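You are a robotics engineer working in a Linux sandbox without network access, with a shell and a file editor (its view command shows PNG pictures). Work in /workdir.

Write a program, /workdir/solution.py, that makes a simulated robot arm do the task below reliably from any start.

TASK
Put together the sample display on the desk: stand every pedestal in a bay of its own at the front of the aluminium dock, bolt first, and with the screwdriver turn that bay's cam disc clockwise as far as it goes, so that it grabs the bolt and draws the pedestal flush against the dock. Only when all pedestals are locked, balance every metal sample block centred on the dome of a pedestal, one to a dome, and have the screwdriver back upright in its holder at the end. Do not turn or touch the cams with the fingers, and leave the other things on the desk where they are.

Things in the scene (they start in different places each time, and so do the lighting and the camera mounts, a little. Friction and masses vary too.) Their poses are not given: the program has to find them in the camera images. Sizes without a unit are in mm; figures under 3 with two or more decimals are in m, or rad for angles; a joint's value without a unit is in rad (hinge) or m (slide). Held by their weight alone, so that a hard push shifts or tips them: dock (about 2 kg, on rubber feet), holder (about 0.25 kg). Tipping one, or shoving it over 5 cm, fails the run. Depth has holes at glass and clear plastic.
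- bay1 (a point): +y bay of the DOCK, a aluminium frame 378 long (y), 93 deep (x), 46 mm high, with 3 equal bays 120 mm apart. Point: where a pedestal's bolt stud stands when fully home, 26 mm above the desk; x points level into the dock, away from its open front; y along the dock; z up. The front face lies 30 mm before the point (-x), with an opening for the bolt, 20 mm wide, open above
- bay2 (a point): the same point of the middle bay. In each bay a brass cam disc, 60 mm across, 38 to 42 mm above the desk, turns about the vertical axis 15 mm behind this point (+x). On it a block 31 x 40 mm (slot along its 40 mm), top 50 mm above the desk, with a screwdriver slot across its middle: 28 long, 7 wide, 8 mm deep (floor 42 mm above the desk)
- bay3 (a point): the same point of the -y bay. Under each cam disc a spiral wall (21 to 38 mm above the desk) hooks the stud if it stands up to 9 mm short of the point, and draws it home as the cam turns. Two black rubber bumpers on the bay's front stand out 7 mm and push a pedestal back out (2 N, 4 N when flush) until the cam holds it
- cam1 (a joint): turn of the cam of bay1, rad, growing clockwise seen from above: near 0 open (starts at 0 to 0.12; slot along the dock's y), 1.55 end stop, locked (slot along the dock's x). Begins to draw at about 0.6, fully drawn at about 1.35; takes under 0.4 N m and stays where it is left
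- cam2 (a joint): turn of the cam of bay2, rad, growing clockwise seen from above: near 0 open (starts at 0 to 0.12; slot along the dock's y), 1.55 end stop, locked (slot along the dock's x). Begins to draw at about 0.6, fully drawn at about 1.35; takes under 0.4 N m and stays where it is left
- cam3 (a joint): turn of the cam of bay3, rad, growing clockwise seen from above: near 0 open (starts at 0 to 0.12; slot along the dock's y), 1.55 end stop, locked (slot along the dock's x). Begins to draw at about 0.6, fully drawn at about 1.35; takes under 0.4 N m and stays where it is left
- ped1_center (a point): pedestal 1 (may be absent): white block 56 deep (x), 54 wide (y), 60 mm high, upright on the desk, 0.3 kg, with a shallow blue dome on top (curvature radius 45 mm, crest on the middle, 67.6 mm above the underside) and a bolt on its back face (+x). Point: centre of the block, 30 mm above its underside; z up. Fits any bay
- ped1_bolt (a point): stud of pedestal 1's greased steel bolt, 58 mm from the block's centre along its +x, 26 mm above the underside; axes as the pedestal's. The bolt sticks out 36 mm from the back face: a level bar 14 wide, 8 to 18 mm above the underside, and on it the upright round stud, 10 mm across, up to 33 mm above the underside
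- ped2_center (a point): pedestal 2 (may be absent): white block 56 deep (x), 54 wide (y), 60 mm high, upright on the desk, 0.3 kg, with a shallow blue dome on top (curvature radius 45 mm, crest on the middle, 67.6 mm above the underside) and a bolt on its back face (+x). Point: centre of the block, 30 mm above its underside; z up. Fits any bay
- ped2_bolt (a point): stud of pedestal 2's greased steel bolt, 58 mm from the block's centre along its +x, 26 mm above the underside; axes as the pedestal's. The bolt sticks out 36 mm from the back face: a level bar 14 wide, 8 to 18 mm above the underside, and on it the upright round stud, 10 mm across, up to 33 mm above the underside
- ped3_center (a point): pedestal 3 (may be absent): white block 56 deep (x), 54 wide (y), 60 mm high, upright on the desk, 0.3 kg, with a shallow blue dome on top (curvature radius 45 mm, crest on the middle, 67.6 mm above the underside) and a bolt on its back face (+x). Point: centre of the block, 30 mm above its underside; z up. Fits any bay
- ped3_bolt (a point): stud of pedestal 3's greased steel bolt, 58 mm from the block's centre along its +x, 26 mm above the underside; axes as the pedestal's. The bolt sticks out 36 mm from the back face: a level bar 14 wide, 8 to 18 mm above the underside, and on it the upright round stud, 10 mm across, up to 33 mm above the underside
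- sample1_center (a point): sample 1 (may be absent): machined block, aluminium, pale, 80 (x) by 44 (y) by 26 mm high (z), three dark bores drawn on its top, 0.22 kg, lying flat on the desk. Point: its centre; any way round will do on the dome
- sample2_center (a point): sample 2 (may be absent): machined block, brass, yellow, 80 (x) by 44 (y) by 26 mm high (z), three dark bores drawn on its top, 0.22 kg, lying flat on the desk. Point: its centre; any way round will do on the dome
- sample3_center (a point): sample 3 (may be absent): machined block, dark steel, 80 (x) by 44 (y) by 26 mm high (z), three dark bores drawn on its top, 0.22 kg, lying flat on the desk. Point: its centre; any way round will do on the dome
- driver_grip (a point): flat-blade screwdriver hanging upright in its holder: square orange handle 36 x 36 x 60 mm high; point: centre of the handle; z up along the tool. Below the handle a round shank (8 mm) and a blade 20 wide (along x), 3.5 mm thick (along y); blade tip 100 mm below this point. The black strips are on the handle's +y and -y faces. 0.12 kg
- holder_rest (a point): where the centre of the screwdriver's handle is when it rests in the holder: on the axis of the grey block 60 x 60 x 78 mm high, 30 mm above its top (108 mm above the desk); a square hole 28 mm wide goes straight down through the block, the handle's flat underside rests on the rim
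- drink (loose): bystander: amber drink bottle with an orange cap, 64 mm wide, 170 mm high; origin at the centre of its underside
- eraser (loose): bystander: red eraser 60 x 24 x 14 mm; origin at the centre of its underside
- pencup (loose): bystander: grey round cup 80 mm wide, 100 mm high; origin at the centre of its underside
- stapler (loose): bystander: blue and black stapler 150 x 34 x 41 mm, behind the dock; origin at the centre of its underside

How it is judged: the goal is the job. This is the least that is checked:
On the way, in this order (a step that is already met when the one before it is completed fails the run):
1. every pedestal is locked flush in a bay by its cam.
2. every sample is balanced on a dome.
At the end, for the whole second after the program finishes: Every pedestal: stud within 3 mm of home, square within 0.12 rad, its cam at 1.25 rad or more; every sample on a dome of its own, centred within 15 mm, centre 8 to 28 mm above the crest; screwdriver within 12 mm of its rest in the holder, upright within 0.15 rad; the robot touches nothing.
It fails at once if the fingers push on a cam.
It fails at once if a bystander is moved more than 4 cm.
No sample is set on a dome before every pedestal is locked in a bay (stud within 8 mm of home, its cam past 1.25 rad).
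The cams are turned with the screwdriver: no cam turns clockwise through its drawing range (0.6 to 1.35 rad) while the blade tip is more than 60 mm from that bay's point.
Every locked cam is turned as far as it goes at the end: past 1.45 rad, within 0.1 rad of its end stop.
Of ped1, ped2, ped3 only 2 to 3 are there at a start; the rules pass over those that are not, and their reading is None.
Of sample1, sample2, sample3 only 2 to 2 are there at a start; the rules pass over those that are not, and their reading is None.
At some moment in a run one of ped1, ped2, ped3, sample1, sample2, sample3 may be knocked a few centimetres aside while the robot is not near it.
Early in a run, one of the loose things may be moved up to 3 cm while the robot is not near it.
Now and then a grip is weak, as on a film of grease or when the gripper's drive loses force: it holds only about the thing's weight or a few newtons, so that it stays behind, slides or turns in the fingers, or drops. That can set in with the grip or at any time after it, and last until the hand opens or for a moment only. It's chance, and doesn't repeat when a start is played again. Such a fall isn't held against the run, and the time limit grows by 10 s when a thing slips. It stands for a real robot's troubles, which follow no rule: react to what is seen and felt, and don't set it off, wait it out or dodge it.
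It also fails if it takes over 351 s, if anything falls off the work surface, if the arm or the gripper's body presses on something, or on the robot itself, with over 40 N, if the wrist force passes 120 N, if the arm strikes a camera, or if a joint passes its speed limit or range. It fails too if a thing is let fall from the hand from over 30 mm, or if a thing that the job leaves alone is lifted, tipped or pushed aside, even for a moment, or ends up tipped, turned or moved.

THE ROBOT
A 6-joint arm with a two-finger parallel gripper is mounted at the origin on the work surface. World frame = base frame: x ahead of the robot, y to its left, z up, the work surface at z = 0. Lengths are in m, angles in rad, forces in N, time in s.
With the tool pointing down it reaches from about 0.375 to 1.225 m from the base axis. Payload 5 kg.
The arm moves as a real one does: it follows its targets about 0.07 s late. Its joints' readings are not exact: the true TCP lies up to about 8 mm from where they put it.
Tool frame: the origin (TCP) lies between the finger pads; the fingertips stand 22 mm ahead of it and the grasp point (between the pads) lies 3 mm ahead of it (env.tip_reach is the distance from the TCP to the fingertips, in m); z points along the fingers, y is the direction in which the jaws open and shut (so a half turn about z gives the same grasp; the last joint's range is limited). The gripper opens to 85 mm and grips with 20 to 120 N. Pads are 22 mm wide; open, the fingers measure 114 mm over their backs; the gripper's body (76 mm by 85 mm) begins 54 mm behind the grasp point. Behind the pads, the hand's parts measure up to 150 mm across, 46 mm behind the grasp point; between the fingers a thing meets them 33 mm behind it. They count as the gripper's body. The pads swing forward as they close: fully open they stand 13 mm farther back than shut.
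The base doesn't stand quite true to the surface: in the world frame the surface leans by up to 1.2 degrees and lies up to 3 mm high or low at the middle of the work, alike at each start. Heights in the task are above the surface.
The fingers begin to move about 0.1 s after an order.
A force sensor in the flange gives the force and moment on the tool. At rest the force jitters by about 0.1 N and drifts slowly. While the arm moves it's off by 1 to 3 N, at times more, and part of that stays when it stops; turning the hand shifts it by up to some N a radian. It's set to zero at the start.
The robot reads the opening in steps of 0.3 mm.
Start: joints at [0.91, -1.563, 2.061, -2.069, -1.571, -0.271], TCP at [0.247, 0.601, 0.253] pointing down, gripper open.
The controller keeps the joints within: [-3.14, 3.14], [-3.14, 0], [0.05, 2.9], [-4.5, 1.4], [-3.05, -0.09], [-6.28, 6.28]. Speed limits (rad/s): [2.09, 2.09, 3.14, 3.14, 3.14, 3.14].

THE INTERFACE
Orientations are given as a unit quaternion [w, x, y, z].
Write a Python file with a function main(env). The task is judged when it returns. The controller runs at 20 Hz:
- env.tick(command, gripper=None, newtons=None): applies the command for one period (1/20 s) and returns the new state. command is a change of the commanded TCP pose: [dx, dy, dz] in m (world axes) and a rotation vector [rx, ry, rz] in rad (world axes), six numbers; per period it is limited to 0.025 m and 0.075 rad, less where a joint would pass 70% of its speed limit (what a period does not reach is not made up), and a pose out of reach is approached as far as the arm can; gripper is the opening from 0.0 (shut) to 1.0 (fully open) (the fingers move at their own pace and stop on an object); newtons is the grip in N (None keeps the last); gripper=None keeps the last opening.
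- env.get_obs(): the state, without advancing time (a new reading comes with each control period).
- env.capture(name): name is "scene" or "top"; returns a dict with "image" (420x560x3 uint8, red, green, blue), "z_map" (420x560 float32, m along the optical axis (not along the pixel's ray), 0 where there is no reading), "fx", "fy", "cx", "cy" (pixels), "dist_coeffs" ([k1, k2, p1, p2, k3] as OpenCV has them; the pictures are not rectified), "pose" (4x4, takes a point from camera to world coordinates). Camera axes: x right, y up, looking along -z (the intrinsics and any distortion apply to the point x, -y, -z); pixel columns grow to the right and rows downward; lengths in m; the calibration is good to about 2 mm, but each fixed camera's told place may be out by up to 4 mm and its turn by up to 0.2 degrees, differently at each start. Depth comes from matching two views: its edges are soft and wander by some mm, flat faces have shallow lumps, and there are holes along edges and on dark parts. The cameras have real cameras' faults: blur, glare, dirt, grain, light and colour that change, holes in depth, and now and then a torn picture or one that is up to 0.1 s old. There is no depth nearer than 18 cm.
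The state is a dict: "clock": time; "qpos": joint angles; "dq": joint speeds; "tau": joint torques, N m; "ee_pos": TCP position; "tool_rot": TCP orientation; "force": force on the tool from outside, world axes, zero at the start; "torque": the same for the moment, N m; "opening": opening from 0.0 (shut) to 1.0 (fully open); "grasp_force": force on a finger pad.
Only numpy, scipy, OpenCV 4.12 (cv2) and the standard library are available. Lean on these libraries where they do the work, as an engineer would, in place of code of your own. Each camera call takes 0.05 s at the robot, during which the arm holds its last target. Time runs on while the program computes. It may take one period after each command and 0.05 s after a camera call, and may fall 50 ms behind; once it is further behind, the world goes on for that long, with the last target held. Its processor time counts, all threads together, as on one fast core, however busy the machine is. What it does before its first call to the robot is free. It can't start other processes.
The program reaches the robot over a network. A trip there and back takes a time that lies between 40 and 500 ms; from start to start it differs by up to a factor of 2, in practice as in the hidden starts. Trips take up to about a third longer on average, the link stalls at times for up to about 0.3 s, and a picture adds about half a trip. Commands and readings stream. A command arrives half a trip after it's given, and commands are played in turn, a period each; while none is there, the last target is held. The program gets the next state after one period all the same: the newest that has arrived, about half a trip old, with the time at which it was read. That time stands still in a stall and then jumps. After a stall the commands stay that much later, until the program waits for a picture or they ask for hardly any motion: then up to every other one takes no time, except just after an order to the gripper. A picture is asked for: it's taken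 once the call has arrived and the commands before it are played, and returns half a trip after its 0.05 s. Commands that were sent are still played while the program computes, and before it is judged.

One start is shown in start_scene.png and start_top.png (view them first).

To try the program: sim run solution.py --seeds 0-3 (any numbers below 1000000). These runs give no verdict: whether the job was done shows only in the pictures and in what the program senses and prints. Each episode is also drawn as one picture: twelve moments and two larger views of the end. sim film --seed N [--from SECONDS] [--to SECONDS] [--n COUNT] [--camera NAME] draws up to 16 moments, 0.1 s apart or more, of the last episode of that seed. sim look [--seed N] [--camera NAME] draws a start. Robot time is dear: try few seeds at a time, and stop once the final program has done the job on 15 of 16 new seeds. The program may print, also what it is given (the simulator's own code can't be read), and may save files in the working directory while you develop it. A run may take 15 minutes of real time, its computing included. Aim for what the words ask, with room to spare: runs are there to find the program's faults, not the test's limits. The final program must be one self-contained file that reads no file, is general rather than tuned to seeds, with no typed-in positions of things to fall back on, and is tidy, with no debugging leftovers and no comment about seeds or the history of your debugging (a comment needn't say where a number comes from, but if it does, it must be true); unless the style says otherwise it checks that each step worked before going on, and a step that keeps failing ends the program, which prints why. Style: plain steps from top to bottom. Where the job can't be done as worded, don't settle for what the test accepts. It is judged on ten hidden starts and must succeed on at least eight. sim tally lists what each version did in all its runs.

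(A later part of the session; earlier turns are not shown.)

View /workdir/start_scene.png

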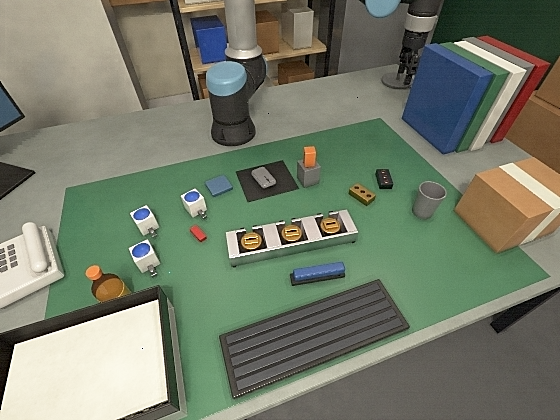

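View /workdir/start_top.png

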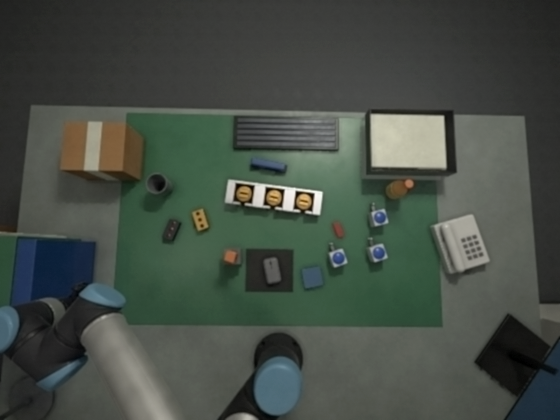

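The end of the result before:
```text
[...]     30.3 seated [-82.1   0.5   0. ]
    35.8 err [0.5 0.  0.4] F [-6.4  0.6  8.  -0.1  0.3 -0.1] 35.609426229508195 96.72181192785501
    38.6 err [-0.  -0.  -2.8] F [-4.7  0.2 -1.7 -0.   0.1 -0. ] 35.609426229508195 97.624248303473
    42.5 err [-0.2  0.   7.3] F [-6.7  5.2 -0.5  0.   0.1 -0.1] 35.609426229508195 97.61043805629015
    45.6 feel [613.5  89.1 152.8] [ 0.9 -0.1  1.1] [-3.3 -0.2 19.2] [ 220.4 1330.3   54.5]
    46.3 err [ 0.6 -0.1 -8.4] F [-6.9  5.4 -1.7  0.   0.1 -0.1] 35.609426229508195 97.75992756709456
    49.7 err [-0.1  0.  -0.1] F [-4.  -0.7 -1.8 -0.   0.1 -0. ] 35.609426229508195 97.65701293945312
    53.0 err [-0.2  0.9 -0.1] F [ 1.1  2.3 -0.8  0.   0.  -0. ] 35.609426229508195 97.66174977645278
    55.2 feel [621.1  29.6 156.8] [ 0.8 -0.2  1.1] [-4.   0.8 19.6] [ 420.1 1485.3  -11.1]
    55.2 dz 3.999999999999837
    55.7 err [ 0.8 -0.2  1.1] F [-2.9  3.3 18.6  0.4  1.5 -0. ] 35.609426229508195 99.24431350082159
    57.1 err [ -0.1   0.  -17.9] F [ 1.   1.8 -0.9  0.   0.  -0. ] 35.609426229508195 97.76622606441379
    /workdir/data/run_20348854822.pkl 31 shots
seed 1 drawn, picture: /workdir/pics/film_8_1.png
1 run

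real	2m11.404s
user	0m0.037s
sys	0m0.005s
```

View /workdir/pics/film_8_1.png

```bash
cd /workdir; cat > lg.py <<'E'
import pickle,sys,numpy as np,cv2
np.set_printoptions(precision=1,suppress=True,linewidth=200,sign=' ',floatmode='fixed')
def load(f): return pickle.load(open(f,'rb'))
def ticks(T,a,b,k=1):
    c=np.zeros(6);p0=T[0][2]['ee_pos']
    for i,(cmd,g,o) in enumerate(T):
        c=c+cmd
        if a<=o['clock']<=b and i%k==0: print('%.2f'%o['clock'],'cmd',(c[:3]+p0)*1e3,'%.3f'%c[5],'err',(o['ee_pos']-p0-c[:3])*1e3,'F',o['force'],'T',o['torque']*10,'op %.1f %.0f'%(o['opening']*85,o['grasp_force']))
def sheet(S,times,box=(120,290,200,420),z=3.5,cols=2,out='pics/s.png'):
    L=[]
    for t in times:
        s=min([s for s in S if s[1]=='scene'],key=lambda s:abs(s[0]-t))
        im=cv2.resize(s[2]['image'][box[0]:box[1],box[2]:box[3],::-1],None,fx=z,fy=z,interpolation=cv2.INTER_CUBIC)
        cv2.putText(im,'%.1f'%s[0],(5,20),0,.7,(0,255,255),2);L.append(im)
    while len(L)%cols: L.append(L[0]*0)
    cv2.imwrite(out,np.vstack([np.hstack(L[i:i+cols]) for i in range(0,len(L),cols)]))
E
python3 -c "
from lg import *
T,S,N=load('data/run_20348854822.pkl')
ticks(T,9.3,11,2);print();ticks(T,15.6,18.4);print();ticks(T,19.5,25,3);print();ticks(T,42.9,46.5)
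sheet(S,[19,25.5,43,46.6,50,56])"
```

View /workdir/pics/s.png

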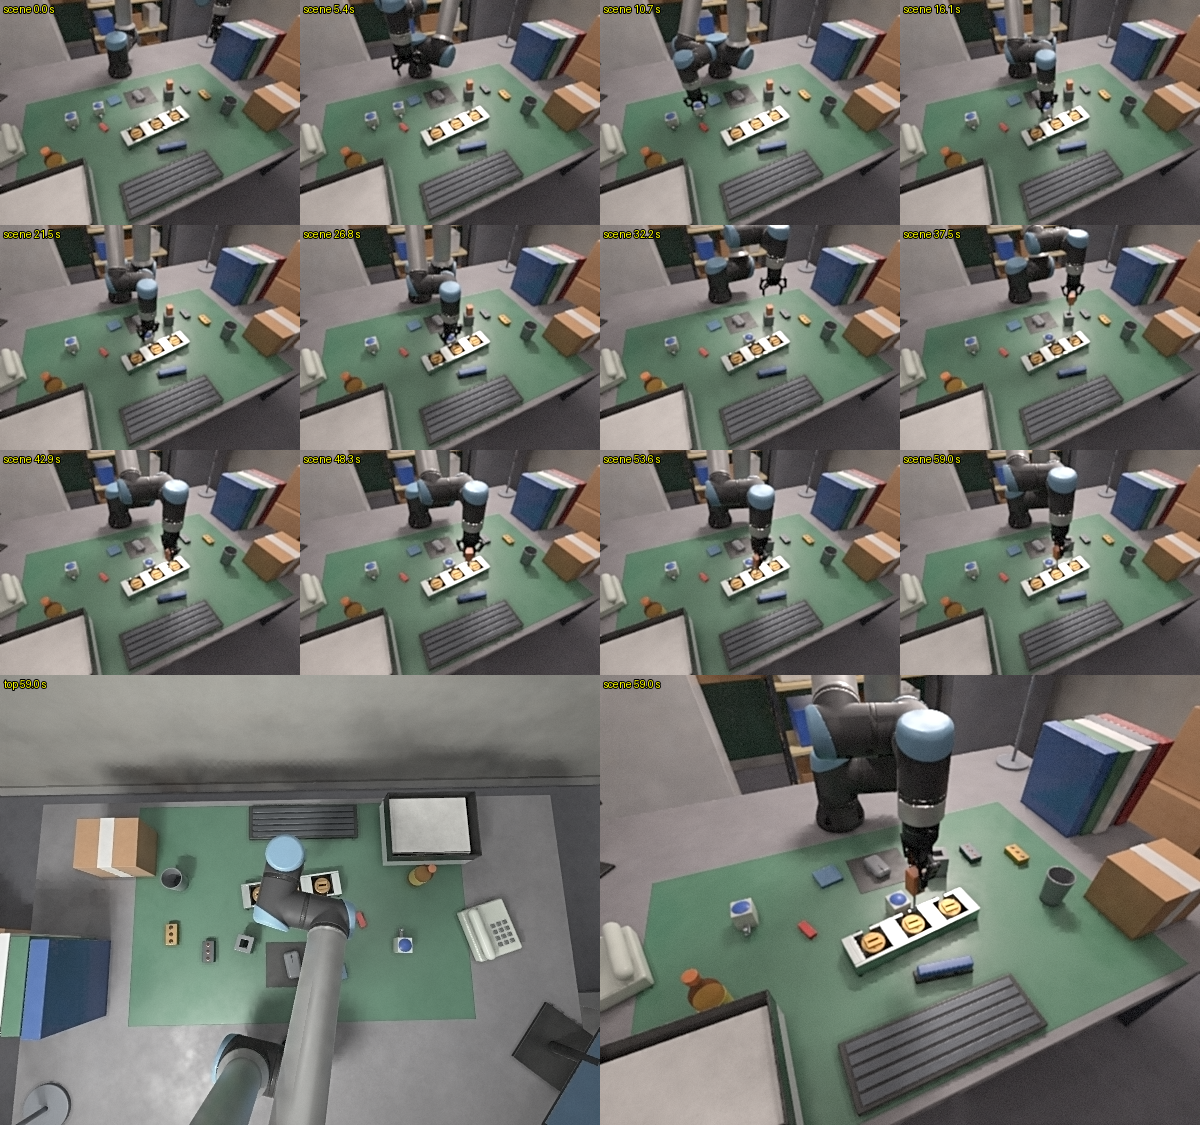

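```text
9.33 cmd [ 376.1 -229.6   44.2] -1.271 err [-0.0  0.1 -0.1] F [-5.0  0.8  0.3] T [ 0.1  0.5 -0.2] op 84.9 0
9.43 cmd [ 376.1 -229.6   44.2] -1.271 err [-0.0  0.0 -0.0] F [-5.0  0.7  0.2] T [ 0.2  0.5 -0.3] op 84.9 0
9.53 cmd [ 376.1 -229.6   44.2] -1.271 err [ 0.0 -0.0 -0.0] F [-5.2  0.5  0.2] T [ 0.2  0.7 -0.2] op 84.9 0
9.63 cmd [ 376.1 -229.6   44.2] -1.271 err [ 0.0  0.0 -0.0] F [-4.7  0.8 -0.0] T [ 0.1  0.5 -0.2] op 84.9 0
9.73 cmd [ 376.1 -229.6   44.2] -1.271 err [ 0.0 -0.0 -0.0] F [-5.1  0.7  0.4] T [ 0.2  0.5 -0.2] op 84.9 0
9.83 cmd [ 376.1 -229.6   44.2] -1.271 err [ 0.0  0.0  0.0] F [-4.9  0.7  0.3] T [ 0.2  0.6 -0.3] op 80.6 0
9.93 cmd [ 376.1 -229.6   44.2] -1.271 err [ 0.0  0.0  0.0] F [-4.8  0.9  0.3] T [ 0.1  0.4 -0.3] op 67.2 0
10.03 cmd [ 376.1 -229.6   44.2] -1.271 err [ 0.1 -0.2  0.1] F [-20.0  18.9  71.5] T [ 55.7  36.8   0.8] op 53.3 51
10.13 cmd [ 376.1 -229.6   44.2] -1.271 err [ 0.4 -0.5  0.4] F [-5.1  0.7 10.1] T [ 4.0  0.8  0.0] op 52.7 63
10.23 cmd [ 376.1 -229.6   44.2] -1.271 err [ 0.4 -0.5  0.4] F [-4.9  0.7 10.2] T [ 4.0  0.8 -0.0] op 52.7 63
10.33 cmd [ 376.1 -229.6   44.2] -1.271 err [ 0.4 -0.5  0.4] F [-4.9  0.8 10.0] T [ 4.0  0.8  0.0] op 52.7 63
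10.43 cmd [ 376.1 -229.6   44.2] -1.271 err [ 0.4 -0.4  0.4] F [-4.8  0.7 10.4] T [ 4.1  0.7 -0.1] op 52.7 63
10.53 cmd [ 376.1 -229.6   44.2] -1.271 err [ 0.4 -0.5  0.4] F [-4.6  0.6  9.9] T [ 4.1  0.7  0.0] op 52.7 63
10.63 cmd [ 376.1 -229.6   44.2] -1.271 err [ 0.4 -0.5  0.4] F [-4.8  0.8 10.1] T [ 4.0  0.8 -0.1] op 52.7 63
10.73 cmd [ 376.1 -229.6   44.2] -1.271 err [ 0.3 -0.5  0.4] F [-4.8  0.7 10.2] T [ 4.0  0.9 -0.1] op 52.7 63
10.83 cmd [ 376.1 -229.6   44.2] -1.271 err [ 0.4 -0.4  0.4] F [-4.7  0.5  9.9] T [ 3.9  0.7 -0.1] op 52.7 63
10.93 cmd [ 376.1 -229.6   44.2] -1.271 err [ 0.3 -0.4  0.4] F [-5.0  0.5 10.1] T [ 4.0  0.8 -0.0] op 52.7 63

15.61 cmd [ 504.1   16.1   59.9] -1.054 err [-0.4  0.1  6.5] F [-4.3 -0.4 -4.5] T [ 0.0  0.4 -0.1] op 52.7 63
15.66 cmd [ 504.1   16.1   59.9] -1.054 err [-0.4  0.1  3.5] F [-4.3  0.5 -4.9] T [-0.1 -0.0 -0.1] op 52.7 63
15.71 cmd [ 504.1   16.1   59.9] -1.054 err [-0.5  0.1  1.9] F [-5.0 -0.0 -3.8] T [ 0.1  0.9 -0.1] op 52.7 63
15.76 cmd [ 504.1   16.1   59.9] -1.054 err [-0.3  0.1  0.9] F [-4.1  0.7 -4.2] T [-0.1  0.3 -0.0] op 52.7 63
15.81 cmd [ 504.1   16.1   59.9] -1.054 err [-0.3  0.1  0.0] F [-3.9  0.2 -4.3] T [-0.1  0.6 -0.2] op 52.7 63
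15.86 cmd [ 504.1   16.1   59.9] -1.054 err [-0.3  0.1 -0.3] F [-4.8  0.0 -3.8] T [ 0.0  0.6 -0.1] op 52.7 63
15.91 cmd [ 504.1   16.1   59.9] -1.054 err [-0.3  0.1 -0.3] F [-4.6  0.3 -3.7] T [ 0.0  0.6 -0.0] op 52.7 63
15.96 cmd [ 504.1   16.1   59.9] -1.054 err [-0.3  0.1 -0.2] F [-4.8 -0.1 -3.4] T [-0.1  0.5 -0.1] op 52.7 63
16.01 cmd [ 504.1   16.1   59.9] -1.054 err [-0.2  0.1 -0.2] F [-4.7 -0.3 -3.5] T [ 0.1  0.4 -0.1] op 52.7 63
16.06 cmd [ 504.1   16.1   59.9] -1.054 err [-0.2  0.1 -0.2] F [-4.6 -0.3 -3.7] T [-0.1  0.5 -0.2] op 52.7 63
16.11 cmd [ 504.1   16.1   59.9] -1.054 err [-0.3  0.1 -0.2] F [-4.9 -0.6 -3.4] T [-0.1  0.6 -0.2] op 52.7 63
16.16 cmd [ 504.1   16.1   59.4] -1.054 err [-0.3  0.1  0.3] F [-4.7 -0.2 -3.7] T [ 0.0  0.4 -0.1] op 52.7 63
16.21 cmd [ 504.1   16.1   58.9] -1.054 err [-0.2  0.1  0.8] F [-4.8 -0.4 -3.6] T [-0.1  0.4 -0.1] op 52.7 63
16.26 cmd [ 504.1   16.1   58.4] -1.054 err [-0.3  0.1  1.3] F [-4.9 -0.3 -3.2] T [-0.1  0.6 -0.1] op 52.7 63
16.30 cmd [ 504.1   16.1   57.9] -1.054 err [-0.2  0.1  1.6] F [-4.7  0.2 -3.2] T [-0.1  0.5 -0.1] op 52.7 63
16.36 cmd [ 504.1   16.1   57.4] -1.054 err [-0.2  0.1  1.6] F [-4.6 -0.4 -3.5] T [-0.1  0.3 -0.3] op 52.7 63
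16.41 cmd [ 504.1   16.1   56.9] -1.054 err [-0.2  0.0  1.6] F [-4.4 -0.6 -3.2] T [-0.1  0.4 -0.2] op 52.7 63
16.46 cmd [ 504.1   16.1   56.4] -1.054 err [-0.3  0.1  1.6] F [-4.3 -0.4 -3.5] T [-0.2  0.4 -0.2] op 52.7 63
16.51 cmd [ 504.1   16.1   55.9] -1.054 err [-0.3  0.1  1.6] F [-4.6 -0.7 -3.6] T [ 0.0  0.5 -0.2] op 52.7 63
16.56 cmd [ 504.1   16.1   55.4] -1.054 err [-0.3  0.1  1.6] F [-4.3 -0.2 -3.9] T [ 0.0  0.5 -0.0] op 52.7 63
16.61 cmd [ 504.1   16.1   54.9] -1.054 err [-0.3  0.1  1.6] F [-4.2 -0.1 -3.2] T [-0.0  0.4 -0.1] op 52.7 63
16.66 cmd [ 504.1   16.1   54.4] -1.054 err [-0.3  0.1  1.6] F [-4.5 -0.0 -3.1] T [ 0.1  0.4 -0.0] op 52.7 63
16.70 cmd [ 504.1   16.2   53.9] -1.054 err [-0.3  0.1  1.7] F [-4.7 -0.2 -3.0] T [-0.1  0.5 -0.1] op 52.7 63
16.76 cmd [ 504.1   16.2   53.4] -1.054 err [-0.3  0.1  1.6] F [-4.3 -0.3 -3.1] T [-0.1  0.4 -0.2] op 52.7 63
16.81 cmd [ 504.1   16.2   52.9] -1.054 err [-0.3  0.1  1.6] F [-4.5 -0.2 -3.2] T [-0.0  0.4 -0.3] op 52.7 63
16.86 cmd [ 504.1   16.2   52.4] -1.054 err [-0.2  0.1  1.6] F [-4.0  0.1 -3.6] T [-0.1  0.5 -0.1] op 52.7 63
16.91 cmd [ 504.2   16.2   51.9] -1.054 err [-0.3  0.1  1.6] F [-4.0 -0.5 -3.7] T [ 0.0  0.6 -0.2] op 52.7 63
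16.96 cmd [ 504.2   16.2   51.4] -1.054 err [-0.3  0.1  1.6] F [-4.1 -0.3 -3.0] T [-0.1  0.5 -0.1] op 52.7 63
17.01 cmd [ 504.2   16.2   50.9] -1.054 err [-0.3  0.1  1.6] F [-4.3 -0.5 -3.1] T [ 0.0  0.4 -0.2] op 52.7 63
17.06 cmd [ 504.2   16.2   50.4] -1.054 err [-0.3  0.1  1.6] F [-4.3 -0.5 -3.0] T [-0.0  0.4 -0.2] op 52.7 63
17.10 cmd [ 504.2   16.2   49.9] -1.054 err [-0.3  0.1  1.7] F [-4.3  0.1 -3.3] T [ 0.0  0.4 -0.0] op 52.7 63
17.16 cmd [ 504.2   16.2   49.4] -1.054 err [-0.3  0.1  1.6] F [-4.1  0.3 -2.8] T [-0.1  0.4 -0.1] op 52.7 63
17.21 cmd [ 504.2   16.2   48.9] -1.054 err [-0.2  0.1  1.6] F [-4.5  0.7 -3.5] T [-0.0  0.4  0.0] op 52.7 63
17.26 cmd [ 504.2   16.2   48.4] -1.054 err [-0.3  0.1  1.6] F [-4.5 -0.4 -3.4] T [-0.0  0.4 -0.2] op 52.7 63
17.31 cmd [ 504.2   16.2   47.9] -1.054 err [-0.3  0.1  1.6] F [-3.8 -0.3 -3.8] T [-0.1  0.6 -0.1] op 52.7 63
17.36 cmd [ 504.2   16.2   47.4] -1.054 err [-0.3  0.1  1.6] F [-3.6 -0.5 -3.8] T [ 0.1  0.5 -0.0] op 52.7 63
17.41 cmd [ 504.2   16.2   46.9] -1.054 err [-0.3  0.1  1.6] F [-4.2 -0.5 -3.8] T [ 0.0  0.3 -0.1] op 52.7 63
17.46 cmd [ 504.2   16.2   46.4] -1.054 err [-0.2  0.1  1.6] F [-3.8 -0.2 -2.9] T [-0.1  0.3  0.0] op 52.7 63
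17.51 cmd [ 504.2   16.2   45.9] -1.054 err [-0.2  0.1  1.7] F [-7.5  1.2 11.1] T [ 1.9 10.3 -0.7] op 52.7 65
17.56 cmd [ 504.2   16.2   45.9] -1.054 err [ 0.3 -0.1  1.6] F [-10.8   2.7  22.6] T [ 3.0 18.2 -1.0] op 52.7 67
17.61 cmd [ 504.2   16.2   45.9] -1.054 err [ 0.7 -0.3  1.5] F [-14.0   3.3  34.3] T [ 3.7 25.6 -0.9] op 52.7 68
17.66 cmd [ 504.2   16.2   45.9] -1.054 err [ 1.2 -0.4  1.4] F [-16.3   3.6  44.2] T [ 4.6 32.0 -0.9] op 52.7 69
17.71 cmd [ 504.2   16.2   45.9] -1.054 err [ 1.5 -0.5  1.4] F [-15.5   3.7  42.6] T [ 4.3 31.4 -0.8] op 52.7 69
17.75 cmd [ 504.2   16.2   45.9] -1.054 err [ 1.5 -0.5  1.4] F [-15.2   3.4  42.3] T [ 4.2 31.4 -0.8] op 52.7 69
17.81 cmd [ 504.2   16.2   45.9] -1.054 err [ 1.5 -0.5  1.4] F [-15.0   3.4  41.2] T [ 3.5 30.0 -1.0] op 52.7 69
17.86 cmd [ 504.2   16.2   45.9] -1.054 err [ 1.5 -0.5  1.4] F [-14.6   3.5  40.4] T [ 3.5 29.2 -0.8] op 52.7 69
17.91 cmd [ 504.2   16.2   45.9] -1.054 err [ 1.5 -0.5  1.4] F [-14.5   3.4  40.4] T [ 3.5 29.0 -0.7] op 52.7 69
17.96 cmd [ 504.2   16.2   45.9] -1.054 err [ 1.5 -0.5  1.4] F [-14.6   3.5  39.9] T [ 3.5 29.0 -0.8] op 52.7 69
18.01 cmd [ 504.2   16.2   45.9] -1.054 err [ 1.5 -0.5  1.4] F [-14.5   3.5  40.2] T [ 3.4 28.9 -0.7] op 52.7 69
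18.06 cmd [ 504.2   16.2   46.2] -1.054 err [ 1.5 -0.5  1.1] F [-14.3   3.5  40.3] T [ 3.6 28.9 -0.9] op 52.7 69
18.10 cmd [ 504.2   16.2   46.9] -1.054 err [ 1.5 -0.5  0.4] F [-14.4   3.4  40.3] T [ 3.5 28.8 -0.9] op 52.7 69
18.16 cmd [ 504.2   16.2   47.6] -1.054 err [ 1.5 -0.5 -0.3] F [-14.3   3.1  39.5] T [ 3.3 27.9 -0.9] op 52.7 69
18.21 cmd [ 504.2   16.2   47.9] -1.054 err [ 1.5 -0.5 -0.5] F [-6.6  1.2 24.0] T [-2.3  7.3 -0.7] op 52.7 67
18.26 cmd [ 504.2   16.2   47.9] -1.054 err [ 1.3 -0.4 -0.3] F [-1.3 -0.9  6.1] T [-4.8 -4.5  0.3] op 52.7 65
18.31 cmd [ 504.2   16.2   47.9] -1.054 err [ 0.7 -0.2 -0.2] F [-3.4 -0.6 -1.5] T [-1.4 -0.4 -0.0] op 52.7 64
18.36 cmd [ 504.2   16.2   47.9] -1.054 err [ 0.1 -0.0 -0.1] F [-4.5 -0.1 -3.3] T [ 0.1  0.9 -0.3] op 52.7 63

19.50 cmd [ 506.6   14.5   47.9] -1.054 err [-1.0  0.6 -0.2] F [-4.3 -0.4 -2.5] T [-0.2  0.5 -0.3] op 52.7 63
19.65 cmd [ 506.6   14.5   47.9] -1.054 err [-0.2  0.1 -0.2] F [-4.2 -0.1 -3.1] T [ 0.3  0.7 -0.1] op 52.7 63
19.79 cmd [ 506.6   14.5   47.9] -1.054 err [-0.2  0.1 -0.2] F [-4.3 -0.3 -3.5] T [-0.3  0.5 -0.2] op 52.7 63
19.95 cmd [ 507.1   14.6   47.9] -1.054 err [-0.7 -0.0 -0.2] F [-4.4 -0.3 -3.1] T [-0.4  0.5 -0.2] op 52.7 63
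20.10 cmd [ 508.5   14.8   47.9] -1.054 err [-1.9 -0.1 -0.2] F [-5.0 -0.1 -3.2] T [-0.4  2.1 -0.3] op 52.7 63
20.25 cmd [ 510.0   15.0   47.9] -1.054 err [-1.9 -0.1 -0.2] F [-4.4 -0.3 -3.3] T [-0.3  0.9 -0.2] op 52.7 63
20.40 cmd [ 511.5   15.2   48.0] -1.054 err [-1.9 -0.1 -0.2] F [-4.6 -0.3 -3.7] T [-0.3  1.1 -0.2] op 52.7 63
20.55 cmd [ 513.0   15.3   48.0] -1.054 err [-1.9 -0.1 -0.2] F [-4.2 -0.6 -3.1] T [-0.2  0.9 -0.2] op 52.7 63
20.70 cmd [ 514.5   15.5   48.0] -1.054 err [-2.0 -0.2 -0.2] F [-4.3 -0.7 -2.4] T [-0.2  0.8 -0.3] op 52.7 63
20.85 cmd [ 516.0   15.7   48.0] -1.054 err [-2.0 -0.1 -0.2] F [-4.8 -0.8 -3.6] T [-0.1  0.8 -0.2] op 52.7 63
21.00 cmd [ 517.5   15.9   48.0] -1.054 err [-2.0 -0.1 -0.2] F [-4.3 -0.0 -3.4] T [-0.1  0.6 -0.1] op 52.7 63
21.15 cmd [ 519.0   16.1   48.0] -1.054 err [-2.0 -0.2 -0.2] F [-4.2 -0.6 -4.4] T [-0.0  0.7 -0.2] op 52.7 63
21.29 cmd [ 520.4   16.3   48.1] -1.054 err [-2.1 -0.2 -0.2] F [-4.1  0.2 -3.7] T [ 0.1  0.6 -0.1] op 52.7 63
21.45 cmd [ 521.9   16.5   48.1] -1.054 err [-2.0 -0.2 -0.2] F [-4.5 -0.3 -3.3] T [ 0.0  0.5 -0.1] op 52.7 63
21.60 cmd [ 523.4   16.7   48.1] -1.054 err [-2.0 -0.1 -0.2] F [-4.6 -0.6 -3.5] T [-0.1  0.4 -0.2] op 52.7 63
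21.75 cmd [ 524.9   16.9   48.1] -1.054 err [-2.0 -0.1 -0.2] F [-4.4 -0.4 -3.5] T [-0.1  0.4 -0.3] op 52.7 63
21.90 cmd [ 526.4   17.1   48.1] -1.054 err [-2.1 -0.1 -0.2] F [-4.9 -0.4 -3.2] T [ 0.1  0.5 -0.3] op 52.7 63
22.05 cmd [ 527.9   17.2   48.1] -1.054 err [-2.0 -0.1 -0.2] F [-4.1 -0.7 -3.8] T [ 0.1  0.7 -0.3] op 52.7 63
22.20 cmd [ 529.4   17.4   48.2] -1.054 err [-2.0 -0.1 -0.2] F [-4.4 -0.6 -3.4] T [-0.0  0.6 -0.2] op 52.7 63
22.34 cmd [ 530.9   17.6   48.2] -1.054 err [-2.1 -0.2 -0.2] F [-4.4 -0.2 -3.3] T [ 0.0  0.5 -0.0] op 52.7 63
22.49 cmd [ 532.3   17.8   48.2] -1.054 err [-2.1 -0.1 -0.2] F [-4.5 -0.5 -2.9] T [-0.0  0.5 -0.2] op 52.7 63
22.65 cmd [ 533.8   18.0   48.2] -1.054 err [-2.0 -0.1 -0.2] F [-4.9 -0.3 -3.2] T [-0.1  0.5 -0.1] op 52.7 63
22.80 cmd [ 535.3   18.2   48.2] -1.054 err [-2.0 -0.1 -0.2] F [-4.4  0.1 -3.4] T [-0.0  0.3 -0.2] op 52.7 63
22.95 cmd [ 536.8   18.4   48.2] -1.054 err [-2.0 -0.1 -0.2] F [-3.9  0.5 -2.7] T [-0.0  0.3 -0.1] op 52.7 63
23.10 cmd [ 538.3   18.6   48.3] -1.054 err [-2.0 -0.2 -0.2] F [-4.9  0.4 -3.6] T [-0.1  0.5 -0.1] op 52.7 63
23.25 cmd [ 539.8   18.8   48.3] -1.054 err [-2.0 -0.2 -0.2] F [-4.2 -0.4 -3.5] T [ 0.0  0.6 -0.1] op 52.7 63
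23.40 cmd [ 541.3   19.0   48.3] -1.054 err [-2.0 -0.1 -0.2] F [-4.4 -0.6 -3.7] T [-0.1  0.6 -0.2] op 52.7 63
23.54 cmd [ 542.8   19.1   48.3] -1.054 err [-2.1 -0.2 -0.2] F [-5.3  0.1 -3.2] T [-0.5  3.4 -0.4] op 52.7 63
23.70 cmd [ 544.3   19.3   48.3] -1.054 err [-2.2 -0.2 -0.3] F [-6.3 -0.7 -2.4] T [-2.5  6.6 -0.7] op 52.7 63
23.85 cmd [ 545.7   19.5   48.3] -1.054 err [-2.2 -0.2 -0.3] F [-6.5 -1.8 -1.7] T [-3.0  7.6 -1.0] op 52.7 63
24.00 cmd [ 547.2   19.7   48.4] -1.054 err [-2.2 -0.2 -0.3] F [-7.2 -0.5 -1.7] T [-3.6  8.5 -0.9] op 52.7 63
24.15 cmd [ 548.7   19.9   48.4] -1.054 err [-2.2 -0.2 -0.3] F [-8.2 -1.5 -1.2] T [-4.3  9.4 -1.0] op 52.7 63
24.30 cmd [ 550.2   20.1   48.4] -1.054 err [-2.4 -0.2 -0.4] F [-16.8  -2.3   8.0] T [-7.7 34.0 -3.0] op 52.7 65
24.45 cmd [ 550.2   20.1   48.4] -1.054 err [-1.1 -0.0 -0.4] F [-16.0  -2.2   6.7] T [-7.4 31.5 -2.9] op 52.7 65
24.60 cmd [ 550.2   20.1   48.4] -1.054 err [-0.8  0.0 -0.4] F [-16.0  -2.1   6.2] T [-7.5 31.8 -2.8] op 52.7 65
24.75 cmd [ 550.2   20.1   48.4] -1.054 err [-0.8  0.0 -0.4] F [-15.6  -2.0   5.9] T [-7.5 31.0 -2.7] op 52.7 65
24.89 cmd [ 550.2   20.1   48.4] -1.054 err [-0.8  0.0 -0.4] F [-15.9  -2.2   6.0] T [-7.6 30.9 -2.8] op 52.7 65

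42.98 cmd [ 611.9   87.4  167.7] -2.624 err [-0.1  0.0 -0.1] F [-6.7  5.5 -0.8] T [ 0.1  0.7 -1.3] op 35.6 98
43.03 cmd [ 611.9   87.4  167.7] -2.624 err [-0.1  0.0 -0.1] F [-6.8  5.4 -0.7] T [ 0.1  0.9 -1.2] op 35.6 98
43.08 cmd [ 611.9   87.4  167.7] -2.624 err [-0.1  0.0 -0.1] F [-6.7  5.4 -0.7] T [ 0.1  0.8 -1.2] op 35.6 98
43.13 cmd [ 611.9   87.4  167.7] -2.624 err [-0.1  0.0 -0.1] F [-6.7  5.2 -0.7] T [ 0.0  0.8 -1.1] op 35.6 98
43.18 cmd [ 611.9   87.4  167.7] -2.624 err [-0.1  0.0 -0.1] F [-6.5  5.4 -0.7] T [-0.0  0.7 -1.3] op 35.6 98
43.23 cmd [ 611.9   87.4  167.7] -2.624 err [-0.1  0.0 -0.1] F [-6.7  5.4 -0.7] T [ 0.0  0.7 -1.3] op 35.6 98
43.28 cmd [ 611.9   87.4  167.7] -2.624 err [-0.1  0.0 -0.1] F [-7.0  5.6 -0.6] T [-0.0  0.8 -1.3] op 35.6 98
43.33 cmd [ 611.9   87.4  167.7] -2.624 err [-0.1  0.0 -0.1] F [-6.8  5.4 -0.8] T [ 0.3  0.6 -1.3] op 35.6 98
43.38 cmd [ 611.9   87.4  167.7] -2.624 err [-0.1  0.0 -0.1] F [-6.9  5.2 -0.7] T [ 0.0  0.8 -1.2] op 35.6 98
43.43 cmd [ 611.9   87.4  167.7] -2.624 err [-0.1  0.0 -0.1] F [-6.8  5.4 -0.7] T [ 0.1  0.6 -1.3] op 35.6 98
43.48 cmd [ 611.9   87.4  167.3] -2.624 err [-0.1  0.0  0.3] F [-6.6  5.2 -0.6] T [ 0.1  0.7 -1.1] op 35.6 98
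43.53 cmd [ 611.9   87.5  166.9] -2.624 err [-0.1 -0.0  0.7] F [-7.0  5.4 -0.7] T [ 0.1  0.7 -1.2] op 35.6 98
43.58 cmd [ 611.9   87.5  166.5] -2.624 err [-0.1  0.0  1.1] F [-6.7  5.3 -0.8] T [ 0.1  0.9 -1.4] op 35.6 98
43.63 cmd [ 611.9   87.5  166.1] -2.624 err [-0.1  0.0  1.3] F [-6.6  5.1 -0.5] T [ 0.1  0.6 -1.1] op 35.6 98
43.68 cmd [ 611.9   87.5  165.7] -2.624 err [-0.1  0.0  1.3] F [-6.5  4.8 -0.6] T [ 0.2  0.7 -1.2] op 35.6 98
43.73 cmd [ 611.9   87.5  165.3] -2.624 err [-0.1 -0.0  1.3] F [-6.6  5.1 -0.9] T [ 0.1  0.8 -1.2] op 35.6 98
43.78 cmd [ 611.9   87.5  164.9] -2.624 err [-0.1  0.0  1.3] F [-6.3  5.6 -0.9] T [ 0.1  0.9 -1.1] op 35.6 98
43.83 cmd [ 611.9   87.5  164.5] -2.624 err [-0.1  0.0  1.3] F [-5.7  5.4 -0.8] T [ 0.1  0.7 -1.1] op 35.6 98
43.88 cmd [ 611.9   87.5  164.1] -2.624 err [-0.1 -0.0  1.3] F [-6.1  4.9 -0.5] T [-0.1  0.7 -1.2] op 35.6 98
43.93 cmd [ 611.9   87.5  163.7] -2.624 err [-0.1  0.0  1.3] F [-6.7  4.8 -0.5] T [ 0.1  0.9 -1.2] op 35.6 98
43.98 cmd [ 611.9   87.5  163.3] -2.624 err [-0.1  0.0  1.3] F [-6.5  5.3 -0.4] T [ 0.1  0.8 -1.2] op 35.6 98
44.03 cmd [ 611.9   87.5  162.9] -2.624 err [-0.1  0.0  1.3] F [-6.7  5.1 -0.4] T [ 0.2  0.9 -1.2] op 35.6 98
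44.08 cmd [ 611.9   87.5  162.5] -2.624 err [-0.1 -0.0  1.3] F [-6.4  4.8 -0.3] T [ 0.1  0.6 -1.1] op 35.6 98
44.13 cmd [ 611.9   87.5  162.1] -2.624 err [-0.1  0.0  1.3] F [-6.6  5.2 -0.5] T [ 0.0  0.7 -1.2] op 35.6 98
44.18 cmd [ 611.9   87.5  161.7] -2.624 err [-0.1  0.0  1.3] F [-6.5  5.3 -0.3] T [-0.0  0.7 -1.3] op 35.6 98
44.23 cmd [ 611.9   87.5  161.3] -2.624 err [-0.1  0.0  1.3] F [-6.8  5.3 -0.8] T [ 0.2  0.9 -1.2] op 35.6 98
44.28 cmd [ 611.9   87.5  160.9] -2.624 err [-0.1  0.0  1.3] F [-6.6  5.5 -1.4] T [ 0.0  0.7 -1.1] op 35.6 98
44.33 cmd [ 611.9   87.5  160.5] -2.624 err [-0.1 -0.0  1.3] F [-6.3  5.5 -1.2] T [ 0.1  0.8 -1.3] op 35.6 98
44.38 cmd [ 611.9   87.5  160.1] -2.624 err [-0.1  0.0  1.3] F [-6.9  5.9 -0.8] T [ 0.2  0.8 -1.3] op 35.6 98
44.43 cmd [ 612.0   87.5  159.7] -2.624 err [-0.1 -0.0  1.3] F [-6.7  5.6 -0.7] T [ 0.1  0.7 -1.3] op 35.6 98
44.48 cmd [ 612.0   87.5  159.3] -2.624 err [-0.1  0.0  1.3] F [-6.4  5.0 -0.8] T [ 0.0  0.8 -1.1] op 35.6 98
44.53 cmd [ 612.0   87.5  158.9] -2.624 err [-0.1  0.0  1.3] F [-6.0  5.3 -1.2] T [ 0.1  0.7 -1.1] op 35.6 98
44.58 cmd [ 612.0   87.5  158.5] -2.624 err [-0.1 -0.0  1.3] F [-6.3  4.9 -1.3] T [ 0.2  0.8 -1.2] op 35.6 98
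44.63 cmd [ 612.0   87.5  158.1] -2.624 err [-0.1  0.0  1.3] F [-6.0  5.3 -1.4] T [ 0.3  0.5 -1.2] op 35.6 98
44.68 cmd [ 612.0   87.5  157.7] -2.624 err [-0.1  0.0  1.3] F [-6.2  5.0 -1.8] T [ 0.2  0.7 -1.0] op 35.6 98
44.73 cmd [ 612.0   87.5  157.3] -2.624 err [-0.1 -0.0  1.3] F [-6.2  5.2 -1.3] T [ 0.1  0.8 -1.2] op 35.6 98
44.78 cmd [ 612.0   87.6  156.9] -2.624 err [-0.1 -0.0  1.4] F [-6.3  5.2 -1.4] T [ 0.2  0.7 -1.3] op 35.6 98
44.83 cmd [ 612.0   87.6  156.5] -2.624 err [-0.1  0.0  1.3] F [-6.3  5.0 -1.3] T [ 0.1  0.6 -1.1] op 35.6 98
44.88 cmd [ 612.0   87.6  156.1] -2.624 err [-0.1 -0.0  1.4] F [-6.3  4.5 -0.7] T [ 0.1  0.8 -1.3] op 35.6 98
44.93 cmd [ 612.0   87.6  155.7] -2.624 err [-0.1  0.0  1.3] F [-6.1  4.9 -0.8] T [ 0.0  0.7 -1.1] op 35.6 98
44.98 cmd [ 612.0   87.6  155.3] -2.624 err [-0.1 -0.0  1.3] F [-6.3  4.6 -1.1] T [ 0.2  0.8 -1.1] op 35.6 98
45.03 cmd [ 612.0   87.6  154.9] -2.624 err [-0.1  0.0  1.4] F [-6.3  5.0 -1.0] T [-0.0  0.7 -1.2] op 35.6 98
45.08 cmd [ 612.0   87.6  154.5] -2.624 err [-0.0  0.0  1.4] F [-8.2  5.4  5.9] T [ 0.4  5.1 -1.0] op 35.6 98
45.13 cmd [ 612.0   87.6  154.5] -2.624 err [ 0.2 -0.0  1.4] F [-8.5  5.1 10.2] T [ 0.8  7.3 -0.9] op 35.6 99
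45.18 cmd [ 612.0   87.6  154.5] -2.624 err [ 0.5 -0.1  1.2] F [-9.9  5.2 15.0] T [ 1.4 11.7 -0.9] op 35.6 99
45.23 cmd [ 612.0   87.6  154.5] -2.624 err [ 0.7 -0.1  1.1] F [-11.1   5.1  19.6] T [ 2.0 15.9 -0.7] op 35.6 100
45.28 cmd [ 612.0   87.6  154.5] -2.624 err [ 0.8 -0.1  1.1] F [-10.1   5.7  19.8] T [ 2.2 13.2 -0.8] op 35.6 100
45.33 cmd [ 612.0   87.6  154.5] -2.624 err [ 0.9 -0.1  1.1] F [-10.7   5.4  18.9] T [ 2.4 14.5 -0.6] op 35.6 100
45.38 cmd [ 612.0   87.6  154.5] -2.624 err [ 0.9 -0.1  1.1] F [-10.3   5.5  18.7] T [ 2.5 14.4 -0.6] op 35.6 100
45.43 cmd [ 612.0   87.6  154.5] -2.624 err [ 0.9 -0.1  1.1] F [-10.4   5.2  18.6] T [ 2.2 14.1 -0.7] op 35.6 100
45.48 cmd [ 612.0   87.6  154.5] -2.624 err [ 0.9 -0.1  1.1] F [-10.1   5.4  18.5] T [ 2.3 14.1 -0.8] op 35.6 100
45.53 cmd [ 612.0   87.6  154.5] -2.624 err [ 0.9 -0.1  1.1] F [-10.1   5.2  18.5] T [ 2.3 13.9 -0.7] op 35.6 100
45.58 cmd [ 612.0   87.6  154.5] -2.624 err [ 0.9 -0.1  1.1] F [-10.3   5.2  18.5] T [ 2.3 14.0 -0.7] op 35.6 100
45.63 cmd [ 612.0   87.6  155.9] -2.624 err [ 0.9 -0.1 -0.3] F [-10.2   5.5  18.2] T [ 2.3 14.1 -0.7] op 35.6 100
45.68 cmd [ 612.0   87.5  159.5] -2.624 err [ 0.9 -0.1 -3.9] F [-10.1   5.2  18.6] T [ 2.3 13.9 -0.7] op 35.6 100
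45.73 cmd [ 611.9   87.5  163.0] -2.624 err [ 0.9 -0.0 -7.4] F [-9.6  5.1 17.1] T [ 2.5 12.2 -0.7] op 35.6 100
45.78 cmd [ 611.9   87.5  164.5] -2.624 err [ 0.7  0.0 -8.4] F [-5.2  5.3  0.7] T [ 0.6 -1.2 -1.2] op 35.6 98
45.83 cmd [ 611.9   87.5  164.5] -2.624 err [ 0.0  0.0 -6.9] F [-6.7  5.0 -2.3] T [ 0.2  1.3 -1.0] op 35.6 98
45.88 cmd [ 611.9   87.5  164.5] -2.624 err [-0.2  0.0 -3.9] F [-7.2  4.8 -1.6] T [ 0.1  1.3 -1.3] op 35.6 98
45.93 cmd [ 611.9   87.5  164.5] -2.624 err [ 0.0 -0.0 -1.2] F [-6.5  5.9 -0.1] T [ 0.0  0.7 -1.2] op 35.6 98
45.98 cmd [ 611.9   87.5  164.5] -2.624 err [ 0.1 -0.0 -0.0] F [-6.5  4.9 -0.9] T [ 0.2  0.6 -1.3] op 35.6 98
46.03 cmd [ 611.9   87.5  164.5] -2.624 err [ 0.1  0.0  0.1] F [-6.7  5.3 -1.5] T [ 0.2  0.8 -1.4] op 35.6 98
46.08 cmd [ 611.9   87.5  164.5] -2.624 err [-0.0  0.0  0.0] F [-7.2  5.6 -1.7] T [ 0.2  0.8 -1.3] op 35.6 98
46.13 cmd [ 611.9   87.5  164.5] -2.624 err [-0.1  0.0 -0.0] F [-7.0  5.7 -1.8] T [ 0.4  0.7 -1.2] op 35.6 98
46.18 cmd [ 611.9   87.5  164.5] -2.624 err [-0.1  0.0 -0.1] F [-6.9  5.2 -1.8] T [ 0.2  0.7 -1.3] op 35.6 98
46.23 cmd [ 611.9   87.5  164.5] -2.624 err [-0.1  0.0 -0.1] F [-6.9  5.5 -1.6] T [ 0.1  0.8 -1.3] op 35.6 98
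46.28 cmd [ 611.9   87.5  164.5] -2.624 err [-0.1  0.0 -0.1] F [-6.7  5.4 -1.7] T [ 0.1  0.8 -1.2] op 35.6 98
```

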